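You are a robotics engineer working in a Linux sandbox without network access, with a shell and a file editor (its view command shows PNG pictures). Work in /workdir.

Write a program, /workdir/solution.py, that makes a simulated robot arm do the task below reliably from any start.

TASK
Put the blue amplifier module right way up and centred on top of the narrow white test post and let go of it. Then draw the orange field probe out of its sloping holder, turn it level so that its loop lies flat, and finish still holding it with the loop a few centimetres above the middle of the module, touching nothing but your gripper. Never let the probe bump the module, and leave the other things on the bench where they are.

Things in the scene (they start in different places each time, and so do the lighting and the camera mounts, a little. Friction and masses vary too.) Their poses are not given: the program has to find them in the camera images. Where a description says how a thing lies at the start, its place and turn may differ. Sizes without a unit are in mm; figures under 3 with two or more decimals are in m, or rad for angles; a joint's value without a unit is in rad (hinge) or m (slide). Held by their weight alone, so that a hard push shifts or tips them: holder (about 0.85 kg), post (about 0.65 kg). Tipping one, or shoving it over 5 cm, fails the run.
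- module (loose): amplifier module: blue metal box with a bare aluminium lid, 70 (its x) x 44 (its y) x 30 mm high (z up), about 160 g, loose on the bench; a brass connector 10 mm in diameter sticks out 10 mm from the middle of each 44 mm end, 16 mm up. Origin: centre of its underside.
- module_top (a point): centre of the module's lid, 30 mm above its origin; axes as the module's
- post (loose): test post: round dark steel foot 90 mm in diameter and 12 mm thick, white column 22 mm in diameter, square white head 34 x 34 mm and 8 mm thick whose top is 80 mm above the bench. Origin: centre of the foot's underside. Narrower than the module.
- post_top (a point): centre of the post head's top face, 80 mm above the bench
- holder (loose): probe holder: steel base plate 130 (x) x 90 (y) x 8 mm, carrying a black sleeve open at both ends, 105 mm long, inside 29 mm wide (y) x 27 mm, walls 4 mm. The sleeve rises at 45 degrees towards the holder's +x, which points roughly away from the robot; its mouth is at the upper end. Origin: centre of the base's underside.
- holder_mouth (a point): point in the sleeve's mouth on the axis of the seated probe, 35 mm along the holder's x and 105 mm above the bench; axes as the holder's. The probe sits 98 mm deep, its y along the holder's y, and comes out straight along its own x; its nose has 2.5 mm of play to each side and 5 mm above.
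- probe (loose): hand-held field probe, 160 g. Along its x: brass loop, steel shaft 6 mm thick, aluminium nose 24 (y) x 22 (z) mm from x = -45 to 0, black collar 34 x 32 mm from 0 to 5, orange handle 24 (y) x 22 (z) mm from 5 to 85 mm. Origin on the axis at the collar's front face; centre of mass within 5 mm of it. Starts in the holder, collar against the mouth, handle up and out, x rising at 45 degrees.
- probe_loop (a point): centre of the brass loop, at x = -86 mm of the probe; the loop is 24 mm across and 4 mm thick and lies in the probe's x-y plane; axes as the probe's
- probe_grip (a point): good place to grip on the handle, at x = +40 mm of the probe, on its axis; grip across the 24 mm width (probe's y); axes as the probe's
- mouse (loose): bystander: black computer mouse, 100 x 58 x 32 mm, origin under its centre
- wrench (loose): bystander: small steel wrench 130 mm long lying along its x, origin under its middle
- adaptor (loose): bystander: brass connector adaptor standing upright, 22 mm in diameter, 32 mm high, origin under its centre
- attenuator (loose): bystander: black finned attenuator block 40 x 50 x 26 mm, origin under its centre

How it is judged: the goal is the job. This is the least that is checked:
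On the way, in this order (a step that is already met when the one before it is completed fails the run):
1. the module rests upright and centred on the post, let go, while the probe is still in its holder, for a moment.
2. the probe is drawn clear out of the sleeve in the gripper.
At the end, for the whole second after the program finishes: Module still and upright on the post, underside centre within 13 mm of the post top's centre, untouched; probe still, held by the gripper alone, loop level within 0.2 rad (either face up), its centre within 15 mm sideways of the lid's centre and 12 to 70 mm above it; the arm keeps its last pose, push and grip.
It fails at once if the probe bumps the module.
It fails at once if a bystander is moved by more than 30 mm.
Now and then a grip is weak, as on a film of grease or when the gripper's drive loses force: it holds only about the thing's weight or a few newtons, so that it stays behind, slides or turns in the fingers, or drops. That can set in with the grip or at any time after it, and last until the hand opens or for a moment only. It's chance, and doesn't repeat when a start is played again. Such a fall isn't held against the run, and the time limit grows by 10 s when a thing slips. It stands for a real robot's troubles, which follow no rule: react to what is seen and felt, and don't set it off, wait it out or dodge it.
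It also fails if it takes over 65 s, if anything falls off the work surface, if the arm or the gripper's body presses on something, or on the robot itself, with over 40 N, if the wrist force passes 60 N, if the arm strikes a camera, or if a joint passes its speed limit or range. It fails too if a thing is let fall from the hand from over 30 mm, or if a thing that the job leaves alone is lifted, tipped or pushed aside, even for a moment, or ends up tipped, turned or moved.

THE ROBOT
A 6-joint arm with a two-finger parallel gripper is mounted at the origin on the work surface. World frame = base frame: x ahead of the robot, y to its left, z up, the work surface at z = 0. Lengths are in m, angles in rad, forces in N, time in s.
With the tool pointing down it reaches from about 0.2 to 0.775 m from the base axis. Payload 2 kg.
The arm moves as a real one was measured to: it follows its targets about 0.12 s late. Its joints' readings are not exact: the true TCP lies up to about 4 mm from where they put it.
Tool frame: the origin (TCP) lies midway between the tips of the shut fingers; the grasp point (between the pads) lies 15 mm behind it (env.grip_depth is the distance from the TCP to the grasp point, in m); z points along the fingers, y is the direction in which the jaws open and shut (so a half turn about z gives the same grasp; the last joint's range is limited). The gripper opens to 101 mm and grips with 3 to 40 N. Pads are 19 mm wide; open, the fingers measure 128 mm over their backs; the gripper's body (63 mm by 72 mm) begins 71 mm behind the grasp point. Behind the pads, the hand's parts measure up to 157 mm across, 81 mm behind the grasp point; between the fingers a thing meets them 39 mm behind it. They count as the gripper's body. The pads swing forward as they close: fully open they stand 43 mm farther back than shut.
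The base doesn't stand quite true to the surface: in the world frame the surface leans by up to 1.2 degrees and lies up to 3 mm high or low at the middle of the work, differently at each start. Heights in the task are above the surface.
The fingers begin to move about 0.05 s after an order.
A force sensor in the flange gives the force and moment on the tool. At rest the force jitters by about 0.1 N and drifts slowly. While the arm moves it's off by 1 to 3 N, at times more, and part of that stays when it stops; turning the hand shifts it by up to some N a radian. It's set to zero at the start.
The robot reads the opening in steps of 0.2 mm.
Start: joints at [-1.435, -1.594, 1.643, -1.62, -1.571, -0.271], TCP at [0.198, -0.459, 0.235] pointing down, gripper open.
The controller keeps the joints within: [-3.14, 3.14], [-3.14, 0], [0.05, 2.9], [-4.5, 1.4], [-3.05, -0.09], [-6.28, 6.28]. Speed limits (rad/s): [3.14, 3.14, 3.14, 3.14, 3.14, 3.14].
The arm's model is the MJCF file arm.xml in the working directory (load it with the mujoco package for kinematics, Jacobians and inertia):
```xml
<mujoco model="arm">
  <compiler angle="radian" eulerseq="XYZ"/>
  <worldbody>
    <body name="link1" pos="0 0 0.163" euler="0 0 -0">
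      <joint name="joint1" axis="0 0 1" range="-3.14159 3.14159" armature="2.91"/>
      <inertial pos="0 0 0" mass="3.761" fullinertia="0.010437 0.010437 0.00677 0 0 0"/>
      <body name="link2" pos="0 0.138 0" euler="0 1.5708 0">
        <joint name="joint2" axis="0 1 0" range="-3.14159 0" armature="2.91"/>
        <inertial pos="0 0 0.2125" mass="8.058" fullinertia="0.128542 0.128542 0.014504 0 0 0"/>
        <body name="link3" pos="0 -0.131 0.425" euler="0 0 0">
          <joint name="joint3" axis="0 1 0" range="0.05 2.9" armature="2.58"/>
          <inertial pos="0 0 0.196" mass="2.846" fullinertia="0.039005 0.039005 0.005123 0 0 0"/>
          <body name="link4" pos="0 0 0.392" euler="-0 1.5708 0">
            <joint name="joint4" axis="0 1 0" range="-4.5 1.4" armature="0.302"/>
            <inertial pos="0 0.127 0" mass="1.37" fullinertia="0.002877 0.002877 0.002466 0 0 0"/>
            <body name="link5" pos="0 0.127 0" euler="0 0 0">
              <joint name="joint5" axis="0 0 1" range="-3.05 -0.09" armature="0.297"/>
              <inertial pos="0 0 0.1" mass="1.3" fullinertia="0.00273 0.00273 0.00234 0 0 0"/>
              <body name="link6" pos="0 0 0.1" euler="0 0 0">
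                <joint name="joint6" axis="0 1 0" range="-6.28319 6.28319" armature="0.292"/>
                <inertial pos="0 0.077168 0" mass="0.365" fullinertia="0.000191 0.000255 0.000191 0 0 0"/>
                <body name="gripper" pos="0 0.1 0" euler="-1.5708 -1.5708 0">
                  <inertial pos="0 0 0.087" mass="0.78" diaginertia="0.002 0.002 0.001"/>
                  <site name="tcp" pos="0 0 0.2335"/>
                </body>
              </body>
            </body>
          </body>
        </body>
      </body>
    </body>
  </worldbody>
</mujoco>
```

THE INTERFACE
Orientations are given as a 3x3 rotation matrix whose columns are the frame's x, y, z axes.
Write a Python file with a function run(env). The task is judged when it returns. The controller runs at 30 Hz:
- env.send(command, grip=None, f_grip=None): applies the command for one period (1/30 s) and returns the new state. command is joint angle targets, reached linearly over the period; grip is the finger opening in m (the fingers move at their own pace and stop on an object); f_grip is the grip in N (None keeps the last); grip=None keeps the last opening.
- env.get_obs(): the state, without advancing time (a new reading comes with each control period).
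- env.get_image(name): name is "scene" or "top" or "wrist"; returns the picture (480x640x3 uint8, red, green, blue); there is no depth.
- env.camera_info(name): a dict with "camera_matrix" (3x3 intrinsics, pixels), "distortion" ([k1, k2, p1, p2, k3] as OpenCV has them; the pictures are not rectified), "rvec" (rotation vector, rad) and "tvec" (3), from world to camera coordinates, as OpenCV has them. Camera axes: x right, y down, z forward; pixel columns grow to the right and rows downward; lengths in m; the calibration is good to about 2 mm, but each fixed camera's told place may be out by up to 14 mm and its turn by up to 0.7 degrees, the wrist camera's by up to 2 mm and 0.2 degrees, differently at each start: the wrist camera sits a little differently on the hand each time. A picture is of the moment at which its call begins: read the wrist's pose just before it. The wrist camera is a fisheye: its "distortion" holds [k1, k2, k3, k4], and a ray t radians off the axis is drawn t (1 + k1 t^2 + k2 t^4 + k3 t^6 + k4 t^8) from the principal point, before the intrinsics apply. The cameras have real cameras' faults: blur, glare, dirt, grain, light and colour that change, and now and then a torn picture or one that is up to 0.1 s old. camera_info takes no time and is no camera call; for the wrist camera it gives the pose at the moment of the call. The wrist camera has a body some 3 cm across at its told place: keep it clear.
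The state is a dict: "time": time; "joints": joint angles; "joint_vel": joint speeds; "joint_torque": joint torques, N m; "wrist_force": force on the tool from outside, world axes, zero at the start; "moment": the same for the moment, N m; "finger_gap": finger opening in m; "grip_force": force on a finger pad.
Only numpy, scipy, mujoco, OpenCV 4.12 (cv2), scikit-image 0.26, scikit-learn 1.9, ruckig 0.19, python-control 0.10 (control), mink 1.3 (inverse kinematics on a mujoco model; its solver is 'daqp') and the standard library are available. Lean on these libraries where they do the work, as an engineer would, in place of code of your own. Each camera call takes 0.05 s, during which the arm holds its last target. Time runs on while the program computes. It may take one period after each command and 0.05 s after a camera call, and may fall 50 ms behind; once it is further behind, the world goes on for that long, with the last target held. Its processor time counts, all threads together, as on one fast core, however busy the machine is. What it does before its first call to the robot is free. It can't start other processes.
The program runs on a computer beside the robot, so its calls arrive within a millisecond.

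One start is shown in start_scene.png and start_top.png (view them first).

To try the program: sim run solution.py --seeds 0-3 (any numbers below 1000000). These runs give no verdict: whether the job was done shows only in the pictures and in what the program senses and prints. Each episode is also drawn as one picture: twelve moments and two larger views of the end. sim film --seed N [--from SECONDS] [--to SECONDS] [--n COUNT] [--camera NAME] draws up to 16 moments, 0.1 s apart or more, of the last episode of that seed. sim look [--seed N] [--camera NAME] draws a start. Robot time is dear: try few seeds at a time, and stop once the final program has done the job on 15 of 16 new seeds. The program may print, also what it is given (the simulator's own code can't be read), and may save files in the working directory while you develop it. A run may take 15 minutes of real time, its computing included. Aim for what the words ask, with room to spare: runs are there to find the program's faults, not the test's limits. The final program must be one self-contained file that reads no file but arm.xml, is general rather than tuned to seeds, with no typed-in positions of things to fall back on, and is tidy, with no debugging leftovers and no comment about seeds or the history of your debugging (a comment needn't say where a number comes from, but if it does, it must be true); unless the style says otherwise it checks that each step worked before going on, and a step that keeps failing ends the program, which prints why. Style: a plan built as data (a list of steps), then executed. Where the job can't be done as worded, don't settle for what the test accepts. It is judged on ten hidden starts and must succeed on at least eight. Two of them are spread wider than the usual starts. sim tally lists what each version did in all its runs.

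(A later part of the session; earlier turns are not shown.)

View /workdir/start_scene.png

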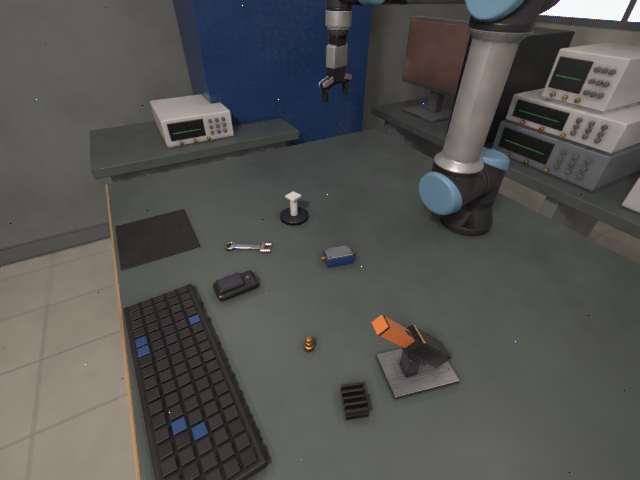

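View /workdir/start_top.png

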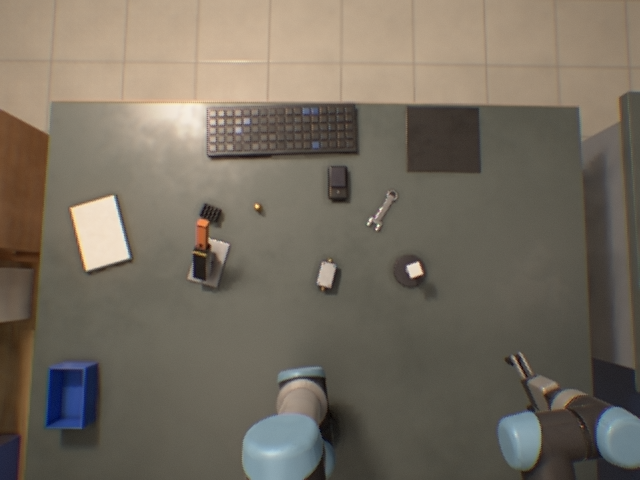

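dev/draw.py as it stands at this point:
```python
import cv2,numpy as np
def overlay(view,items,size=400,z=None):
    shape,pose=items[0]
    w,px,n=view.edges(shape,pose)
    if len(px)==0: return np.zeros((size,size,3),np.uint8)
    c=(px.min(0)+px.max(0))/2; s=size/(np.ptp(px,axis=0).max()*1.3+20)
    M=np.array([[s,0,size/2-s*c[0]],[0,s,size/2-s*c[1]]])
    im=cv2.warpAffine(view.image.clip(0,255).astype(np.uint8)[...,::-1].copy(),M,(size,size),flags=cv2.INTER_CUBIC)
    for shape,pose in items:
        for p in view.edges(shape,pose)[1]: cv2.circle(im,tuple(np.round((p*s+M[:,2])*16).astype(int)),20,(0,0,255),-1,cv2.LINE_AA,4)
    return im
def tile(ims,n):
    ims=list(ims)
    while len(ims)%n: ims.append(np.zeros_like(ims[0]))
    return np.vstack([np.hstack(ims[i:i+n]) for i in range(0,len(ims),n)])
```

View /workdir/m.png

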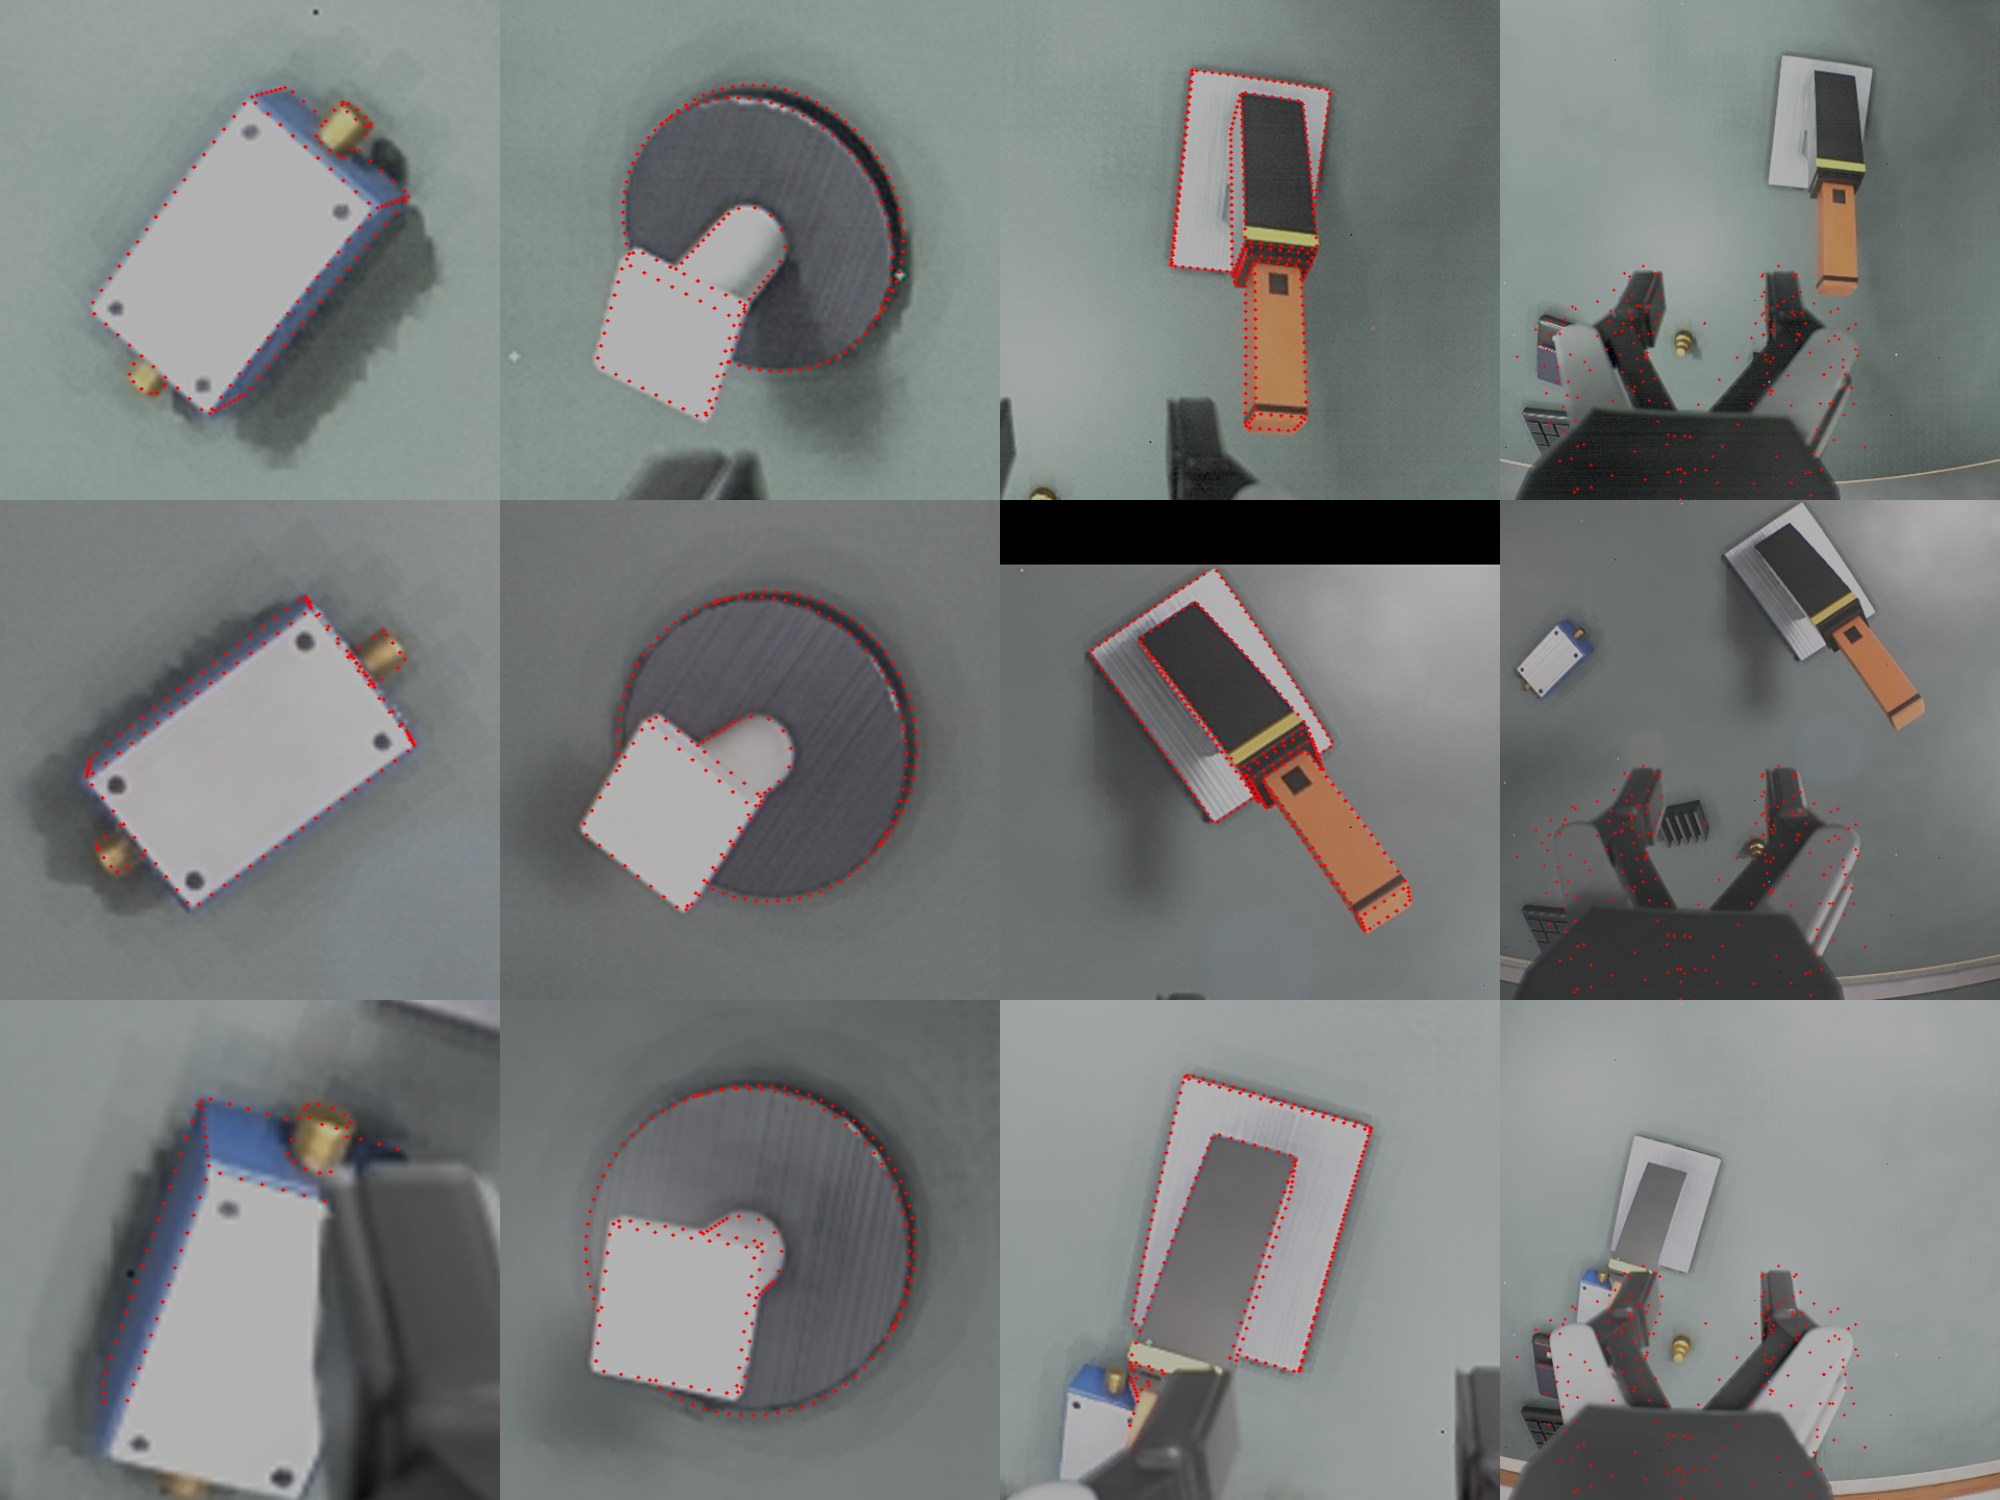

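```bash
cd /workdir; cat > dev/p2.py <<'E'

# ---------------------------------------------------------------- the robot

RATE = 30
JOINT_SPEED = 2.4
MAX_GAP = 0.101
GRIP_FORCE = 40.0


class Pace(NamedTuple):
    """Peak speed, peak turn rate, and the change of wrist force that stops a move."""
    speed: float
    spin: float
    force: float


FREE, LOADED, CAREFUL = Pace(0.7, 2.4, 22), Pace(0.4, 1.4, 22), Pace(0.12, 0.6, 12)


class Robot:
    """The arm, hand and cameras."""

    def __init__(self, env):
        self.env = env
        self.model = mujoco.MjModel.from_xml_path("arm.xml")
        self.data = mujoco.MjData(self.model)
        self.state = env.get_obs()
        self.command = np.array(self.state["joints"], float)
        self.opening = MAX_GAP
        self.held_width = None
        info = env.camera_info("wrist")
        camera = inverse(self.tool) @ inverse(shift(*info["tvec"]) @ turn(*info["rvec"]))
        self.camera_body = Shape([apply(camera, box(*[(-18, 18)] * 3))], spacing=0.012)

    @property
    def tool(self):
        return self.forward(self.state["joints"])

    @property
    def target(self):
        return self.forward(self.command)

    @property
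    def gap(self):
        return self.state["finger_gap"]

    def forward(self, joints):
        self.data.qpos[:] = joints
        mujoco.mj_kinematics(self.model, self.data)
        pose = shift(*self.data.site_xpos[0])
        pose[:3, :3] = self.data.site_xmat[0].reshape(3, 3)
        return pose

    def solve(self, pose, joints):
        """Joint angles for a pose close to the given ones, or None."""
        jacobian = np.empty((6, 6))
        low, high = self.model.jnt_range.T
        for _ in range(20):
            error = offset(self.forward(joints), pose)
            if norm(error) < 1e-5:
                return joints if np.all((joints > low + 0.1) & (joints < high - 0.1)) else None
            mujoco.mj_comPos(self.model, self.data)
            mujoco.mj_jacSite(self.model, self.data, jacobian[:3], jacobian[3:], 0)
            step = np.linalg.solve(jacobian.T @ jacobian + 1e-6 * np.eye(6), jacobian.T @ error)
            joints = joints + step / max(1, np.abs(step).max() / 0.3)
        return None

    def folds_onto_itself(self, joints):
        """Whether the wrist camera or the fingertips come close to the arm's long links."""
        ends = apply(self.forward(joints), [self.camera_body.points.mean(0), np.zeros(3)])
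        links = [self.data.xpos[body] + np.outer(np.linspace(0, length, 9), self.data.xmat[body][2::3])
                 for body, length in ((2, 0.425), (3, 0.392))]
        return norm(ends[:, None] - np.vstack(links), axis=2).min() < 0.10

    def line(self, joints, goal):
        """Joint angles along a straight tool move, or None if the arm cannot make it."""
        start = self.forward(joints)
        step = offset(start, goal)
        knots = [joints]
        for share in np.linspace(0, 1, 4 + int(max(norm(step[:3]) / 0.025, norm(step[3:]) / 0.12)))[1:]:
            knots.append(self.solve(moved(start, share * step), knots[-1]))
            if knots[-1] is None or self.folds_onto_itself(knots[-1]):
                return None
        return np.array(knots)

    def send(self, joints):
        self.command = joints
        self.state = self.env.send(joints, grip=self.opening, f_grip=GRIP_FORCE)
        if self.held_width and self.gap < self.held_width - 0.005:
            self.held_width = None
            raise StepFailed("the fingers closed: what they held has slipped out")

    def wait(self, seconds):
        """Stand still, and return the wrist force at the end."""
        forces = []
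        for _ in range(round(seconds * RATE)):
            self.send(self.command)
            forces.append(self.state["wrist_force"])
        return np.mean(forces[-3:], axis=0)

    def follow(self, points, force_limit):
        """Send joint targets in turn. On meeting the force limit, back off a touch and return False."""
        recent = [self.state["wrist_force"]] * 2
        rest = np.array(recent[0])
        for joints in points:
            before = np.array(self.state["joints"])
            self.send(joints)
            recent = [recent[1], self.state["wrist_force"]]
            if min(norm(force - rest) for force in recent) > force_limit:
                for share in (0.5, 1.0):
                    self.send(joints + share * (before - joints))
                return False
        return True

    def run(self, knots, pace):
        """Move through joint knots with a minimum-jerk time law."""
        step = offset(self.forward(knots[0]), self.forward(knots[-1]))
        distance, sweep = norm(step[:3]), np.abs(np.diff(knots, axis=0)).max() * (len(knots) - 1)
        duration = max(1.875 * max(distance / pace.speed, norm(step[3:]) / pace.spin, sweep / JOINT_SPEED),
                       np.sqrt(distance / pace.speed), 0.2)
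        t = np.linspace(0, 1, int(duration * RATE) + 2)[1:]
        spline = CubicSpline(np.linspace(0, 1, len(knots)), knots)
        if not self.follow(spline(t ** 3 * (10 - 15 * t + 6 * t ** 2)), pace.force):
            raise StepFailed("the hand ran into something")

    def knots_to(self, goal):
        knots = self.line(self.command, goal)
        if knots is None:
            raise StepFailed("the pose is out of reach")
        return knots

    def move(self, goal, pace):
        self.run(self.knots_to(goal), pace)

    def touch(self, travel, speed=0.01, force=4.0):
        """Creep along `travel` until something is felt. Returns whether it was."""
        self.wait(0.25)
        knots = self.knots_to(shift(*travel) @ self.target)
        spline = CubicSpline(np.linspace(0, 1, len(knots)), knots)
        return not self.follow(spline(np.linspace(0, 1, int(norm(travel) / speed * RATE) + 2)), force)

    def set_opening(self, opening):
        """Move the fingers and wait until they have stopped."""
        self.opening, self.held_width = opening, None
        gaps = []
        while len(gaps) < 2 * RATE and (len(gaps) < 6 or np.ptp(gaps[-4:]) > 0.0003):
            self.send(self.command)
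            gaps.append(self.gap)

    def grip(self, width):
        self.wait(0.1)
        self.set_opening(0.0)
        if abs(self.gap - width) > 0.004:
            raise StepFailed(f"the fingers stopped at {1000 * self.gap:.0f} mm, not {1000 * width:.0f}")
        self.held_width = self.gap

    def look(self, camera="wrist"):
        """A still view: the median of three pictures, which removes tears and some grain."""
        wrist = camera == "wrist"
        if wrist:
            self.wait(0.3)
        info = self.env.camera_info(camera)
        hand = [(hand_shape(2 * round(500 * self.gap)), self.tool)] if wrist else []
        a, b, c = (self.env.get_image(camera) for _ in range(3))
        median = np.maximum(np.minimum(a, b), np.minimum(np.maximum(a, b), c))
        return View(median.astype(np.float32), info, wrist, hand)

E
cat > dev/p3.py <<'E'

# ---------------------------------------------------------------- the job's state and its moves

MIN_SUPPORT = 0.36
CLEARANCE = 0.012
IN_HAND = (0.008, 0.002, 0.004, 0.01, 0.15, 0.01)
HOVER = 0.045


def pointing_down(yaw):
    return turn(z=yaw) @ turn(x=np.pi)


def separation(shape_a, pose_a, shape_b, pose_b):
    relative = inverse(pose_b) @ pose_a
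    nearest = shape_b.distance(apply(relative, shape_a.points)).min()
    if nearest > 0.06:
        return nearest
    return min(nearest, shape_a.distance(apply(inverse(relative), shape_b.points)).min())


@dataclass
class Job:
    """What is known of the bench. `places` holds the things on it, `load` the thing in the hand."""
    robot: Robot
    places: dict = field(default_factory=dict)
    load: Shape = None
    in_hand: np.ndarray = None          # the load's pose in the tool frame
    picked_at: np.ndarray = None        # the tool's pose when it was gripped

    def clearance(self, tool, gap, ignore=()):
        """Least distance between the hand, with its load, and the things on the bench."""
        movers = [(hand_shape(2 * round(500 * gap)), tool), (self.robot.camera_body, tool)]
        if self.load:
            movers.append((self.load, tool @ self.in_hand))
        return min((separation(*mover, shape, pose) for mover in movers
                    for shape, pose in self.places.items() if shape not in ignore), default=1.0)

    def travel(self, goal):
        """Go to a pose: directly if the way is clear, or else over the top."""
        robot = self.robot
        start, gap = robot.target, max(robot.gap, robot.opening)
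        margin = min(CLEARANCE, self.clearance(start, gap) - 0.002, self.clearance(goal, gap) - 0.002)
        for height in (None, max(start[2, 3], goal[2, 3]), 0.24, 0.32):
            stops = [shift(z=height - pose[2, 3]) @ pose for pose in (start, goal)
                     if height and height > pose[2, 3] + 0.002]
            legs = []
            for stop in stops + [goal]:
                knots = robot.line(legs[-1][-1] if legs else robot.command, stop)
                if knots is None or any(self.clearance(robot.forward(q), gap) < margin for q in knots):
                    break
                legs.append(knots)
            else:
                for knots in legs:
                    robot.run(knots, LOADED if self.load else FREE)
                return
        raise StepFailed("there is no clear way to the next pose")

    def look_at(self, shape):
        """A wrist view in which the other things count as hiding this one."""
        view = self.robot.look()
        view.blockers += [(other, pose) for other, pose in self.places.items() if other is not shape]
        if self.load and self.load is not shape:
            view.blockers.append((self.load, self.robot.tool @ self.in_hand))
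        return view

    def measure(self, shape, name, spread=ON_BENCH):
        """Update a thing's pose from where the camera is now."""
        fit = search(shape, [self.places[shape]], [self.look_at(shape)], spread, 0.012)
        if fit.support < MIN_SUPPORT:
            raise StepFailed(f"the {name} is not where it was expected")
        self.places[shape] = fit.pose
        return fit.pose

    def measure_load(self):
        """Update the load's pose in the hand. Returns how far it has moved in the fingers."""
        view, tool = self.look_at(self.load), self.robot.tool
        fit = refine(self.load, tool @ self.in_hand, [view], IN_HAND, axes=tool)
        if fit.support < MIN_SUPPORT:
            raise StepFailed("the thing has moved out of place in the fingers")
        before, self.in_hand = self.in_hand, inverse(tool) @ fit.pose
        return norm(apply(self.in_hand, self.load.points) - apply(before, self.load.points), axis=1).max()

    def grasp_pose(self, frame):
        """The tool pose that puts the grasp point at a frame's origin."""
        return frame @ shift(z=self.robot.env.grip_depth)

    def pick(self, shape, pose, tool, width):
        """Close in along the fingers and grip."""
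        self.robot.move(tool, CAREFUL)
        self.picked_at = tool
        self.robot.grip(width)
        self.load, self.in_hand = shape, inverse(tool) @ pose

    def release(self, opening):
        self.robot.set_opening(opening)
        self.load = None


def find(shape, name, cue, guesses, cue_views, views):
    """The pose of a thing anywhere on the bench."""
    fits = []
    for place in likely_places(cue, cue_views):
        fits.append(search(shape, guesses(place), views, ON_BENCH, 0.03))
        if fits[-1].support > 0.5:
            break
    best = max(fits, key=lambda fit: fit.merit, default=None)
    if best is None or best.support < MIN_SUPPORT:
        raise StepFailed(f"the {name} is not to be seen")
    return best.pose


# ---------------------------------------------------------------- steps

SURVEY_POSES = [shift(0.45, y, 0.35) @ pointing_down(np.pi) for y in (-0.16, 0.16)]
UPRIGHT = [np.eye(4)]


def survey(job):
    robot = job.robot
    fixed = [robot.look("top"), robot.look("scene")]
    views = []
    for pose in SURVEY_POSES[::-1]:
        job.travel(pose)
        views.append(robot.look())
    for shape, name, cue, guesses in (
            (POST, "post", post_cue, lambda at: spun(at, UPRIGHT, np.pi / 2, 0.2)),
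            (LOADED_HOLDER, "holder", colour_cue("orange", 0.135),
             lambda at: spun(at, [shift(x=-0.065)], 2 * np.pi, 0.07)),
            (MODULE, "module", colour_cue("blue", 0.02), lambda at: spun(at, UPRIGHT, np.pi, 0.13))):
        job.places[shape] = find(shape, name, cue, guesses, fixed + views, views)


def over_post(job):
    return shift(*job.places[POST][:3, 3]) @ shift(z=0.17) @ pointing_down(np.pi)


def measure_post(job):
    job.travel(over_post(job))
    job.measure(POST, "post")


def module_grasp(job, gap):
    """The grasp across the module's width that keeps the hand clear of its neighbours."""
    def merit(option):
        tool, tilt = option
        clear = min(job.clearance(tool @ shift(z=-back), gap, [MODULE]) for back in (0, 0.04, 0.08))
        twist = norm(offset(tool, pointing_down(np.pi))[3:])
        return min(clear, 0.02) - 0.01 * abs(tilt) - 0.001 * twist

    centre = job.places[MODULE] @ shift(z=0.019)
    return max(((job.grasp_pose(centre @ pointing_down(yaw) @ turn(y=tilt)), tilt)
                for yaw in (0, np.pi) for tilt in (0, -0.25, 0.25, -0.5, 0.5)), key=merit)[0]


def grasp_module(job):
    gap = job.robot.opening = MODULE_WIDTH + 0.018
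    tool = module_grasp(job, gap)
    relative = inverse(job.places[MODULE]) @ tool
    job.travel(tool @ shift(z=-0.09))
    pose = job.measure(MODULE, "module")
    job.robot.move(pose @ relative @ shift(z=-0.035), LOADED)
    job.pick(MODULE, pose, pose @ relative, MODULE_WIDTH)
    del job.places[MODULE]


def lift_module(job):
    job.robot.move(shift(z=0.02) @ job.robot.target, CAREFUL)
    job.measure_load()


def seat_on_post(job, height):
    """The tool pose that holds the module level, at a height over the middle of the post."""
    level = job.places[POST] @ shift(z=POST_HEIGHT + height) @ turn(z=-heading(job.places[POST]))
    return min((level @ turn(z=yaw) @ inverse(job.in_hand) for yaw in (0, np.pi)),
               key=lambda tool: tool[0, 0])


def carry_module(job):
    job.robot.move(job.robot.target @ shift(z=-0.085), LOADED)
    job.travel(seat_on_post(job, 0.025))
    job.measure_load()


def place_module(job):
    robot = job.robot
    robot.move(seat_on_post(job, 0.007), CAREFUL)
    if not robot.touch((0, 0, -0.02)):
        raise StepFailed("the post was not felt under the module")
    pose = robot.tool @ job.in_hand
    job.release(MODULE_WIDTH + 0.03)
    robot.move(robot.target @ shift(z=-0.06), LOADED)
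    job.places[MODULE] = pose


def check_module(job):
    job.travel(over_post(job))
    on_post = inverse(job.places[POST]) @ job.measure(MODULE, "module")
    print("on post", on_post[:3, 3], lean(on_post))
    if norm(on_post[:2, 3]) > 0.007 or abs(on_post[2, 3] - POST_HEIGHT) > 0.01 or lean(on_post) > 0.1:
        raise StepFailed("the module does not sit centred on the post")


def grasp_probe(job):
    job.robot.opening = HANDLE_WIDTH + 0.026
    relative = job.grasp_pose(SEAT @ shift(x=0.034) @ turn(y=np.pi / 4) @ pointing_down(np.pi))
    job.travel(job.places[LOADED_HOLDER] @ relative @ shift(0.03, 0, -0.085))
    holder = job.measure(LOADED_HOLDER, "holder")
    job.robot.move(holder @ relative @ shift(z=-0.05), LOADED)
    job.pick(PROBE, holder @ SEAT, holder @ relative, HANDLE_WIDTH)
    job.places[HOLDER] = job.places.pop(LOADED_HOLDER)


def draw_probe(job):
    seat = job.places[HOLDER] @ SEAT
    job.robot.move(seat @ shift(0.004, 0, 0.002) @ inverse(job.in_hand), CAREFUL)
    job.robot.move(seat @ shift(0.125, 0, 0.002) @ inverse(job.in_hand), CAREFUL)
    print("moved", job.measure_load())


def hover_pose(job, yaw, back=0.0):
    lid = apply(job.places[MODULE], (0, 0, MODULE_HEIGHT))
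    return shift(*lid) @ turn(z=yaw) @ shift(back, 0, HOVER) @ inverse(job.in_hand @ LOOP)


def carry_probe(job):
    x, y = job.places[POST][:2, 3]
    job.yaw = np.arctan2(y, x) + np.pi / 2
    job.travel(hover_pose(job, job.yaw, 0.08))
    print("moved", job.measure_load())


def hover(job):
    job.robot.move(hover_pose(job, job.yaw), CAREFUL)
    print("moved", job.measure_load())
    a = job.places[MODULE]
    print(offset(a, job.measure(MODULE, "module")))


# ---------------------------------------------------------------- the plan

class Step(NamedTuple):
    name: str
    action: Callable


PLAN = [Step(f.__name__, f) for f in (survey, measure_post, grasp_module, lift_module, carry_module, place_module,
        check_module, grasp_probe, draw_probe, carry_probe, hover)]


def run(env):
    job = Job(Robot(env))
    for step in PLAN:
        print(round(env.get_obs()["time"], 1), step.name)
        try:
            step.action(job)
        except StepFailed as e:
            print("FAIL", e)
            return
E
cat > dev/wrap.py <<'E'

# ---- recording wrapper (development only)
import pickle as _pk, time as _tm, traceback as _tb
np.set_printoptions(precision=4, suppress=True, linewidth=200)
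_REC = dict(log=[], views=[], fits=[])
_NAMES = {v: k for k, v in list(globals().items()) if isinstance(v, Shape)}
_look, _send, _refine, _run = Robot.look, Robot.send, refine, run
def _l(self, camera="wrist"):
    v = _look(self, camera); v.k = len(_REC['views'])
    _REC['views'].append(dict(name=camera, img=v.image.astype(np.uint8), info=self.env.camera_info(camera), tool=self.tool, gap=self.gap, t=self.state['time']))
    return v
def _s(self, j):
    try: _send(self, j)
    finally: _REC['log'].append((j, self.state))
def refine(shape, guess, views, *a, **k):
    f = _refine(shape, guess, views, *a, **k); _REC['fits'].append((_NAMES.get(shape), [v.k for v in views], guess, tuple(f))); return f
Robot.look, Robot.send = _l, _s
def run(env):
    try: _run(env)
    except Exception: print(_tb.format_exc())
    import zlib
    print('end', env.get_obs()['time'])
    name = 'data/r%d.pkl' % (_tm.time_ns() // 1000 % 10**11); print(name)
    _pk.dump(_REC, open(name, 'wb'))
E
cat > dev/mk.sh <<'E'
cat dev/p1.py dev/p2.py dev/p3.py > solution.py; cat solution.py dev/wrap.py > dev/rec.py
E
cat > dev/show.py <<'E'
import sys,pickle; sys.path.insert(0,'dev'); sys.path.insert(0,'.')
import solution as S; from solution import *; from draw import *
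np.set_printoptions(precision=4,suppress=True,linewidth=200)
def load(f):
    R=pickle.load(open(f,'rb'))
    V=[View(r['img'].astype(np.float32),r['info'],r['name']=='wrist',[(hand_shape(round(r['gap']*1000)),r['tool'])] if r['name']=='wrist' else []) for r in R['views']]
    return R,V
if __name__=='__main__':
    ims=[]
    for f in sys.argv[1:]:
        R,V=load(f); best={}
        for n,ks,g,fit in R['fits']:
            fit=Fit(*fit); k=(n,tuple(ks))
            if k not in best or fit.merit>best[k][1].merit: best[k]=(g,fit)
        for (n,ks),(g,fit) in best.items():
            print(n,ks,round(R['views'][ks[0]]['t'],1),fit.pose[:3,3],round(heading(fit.pose),3),round(lean(fit.pose),3),np.round(fit[1:],2),offset(g,fit.pose))
            if n:
                k=max(ks,key=lambda k:len(V[k].edges(getattr(S,n),fit.pose)[0]))
                im=overlay(V[k],[(getattr(S,n),fit.pose)],400); cv2.putText(im,f"{n} t={R['views'][k]['t']:.1f} {fit.support:.2f}",(5,20),0,.6,(0,255,255),2); ims.append(im)
    cv2.imwrite('m.png',tile(ims,5))
E
python - <<'E'
import sys; sys.path.insert(0,'dev')
import subprocess; subprocess.run('sh dev/mk.sh',shell=True)
sys.path.insert(0,'.')
from solution import *
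# does the first straight move exist, and which way does joint 6 go?
class Env:
    def get_obs(s): return dict(joints=np.array([-1.435,-1.594,1.643,-1.62,-1.571,-0.271]),finger_gap=.1)
    def camera_info(s,n): return pickle.load(open(glob.glob('data/c*')[0],'rb'))[0][4]['info']
import pickle,glob
r=Robot(Env()); r.camera_body=Shape([box((74,110),(0,35),(-193,-157))])
for p in SURVEY_POSES: k=r.line(r.command,p); print(k[-1],len(k))
E
```

```text
[-0.62600378 -1.62173007  1.3741788  -1.32325456 -1.5707993   2.51559255] 20
[ 0.05722679 -1.62173039  1.37417827 -1.32325135 -1.5708      3.19882311] 31
```

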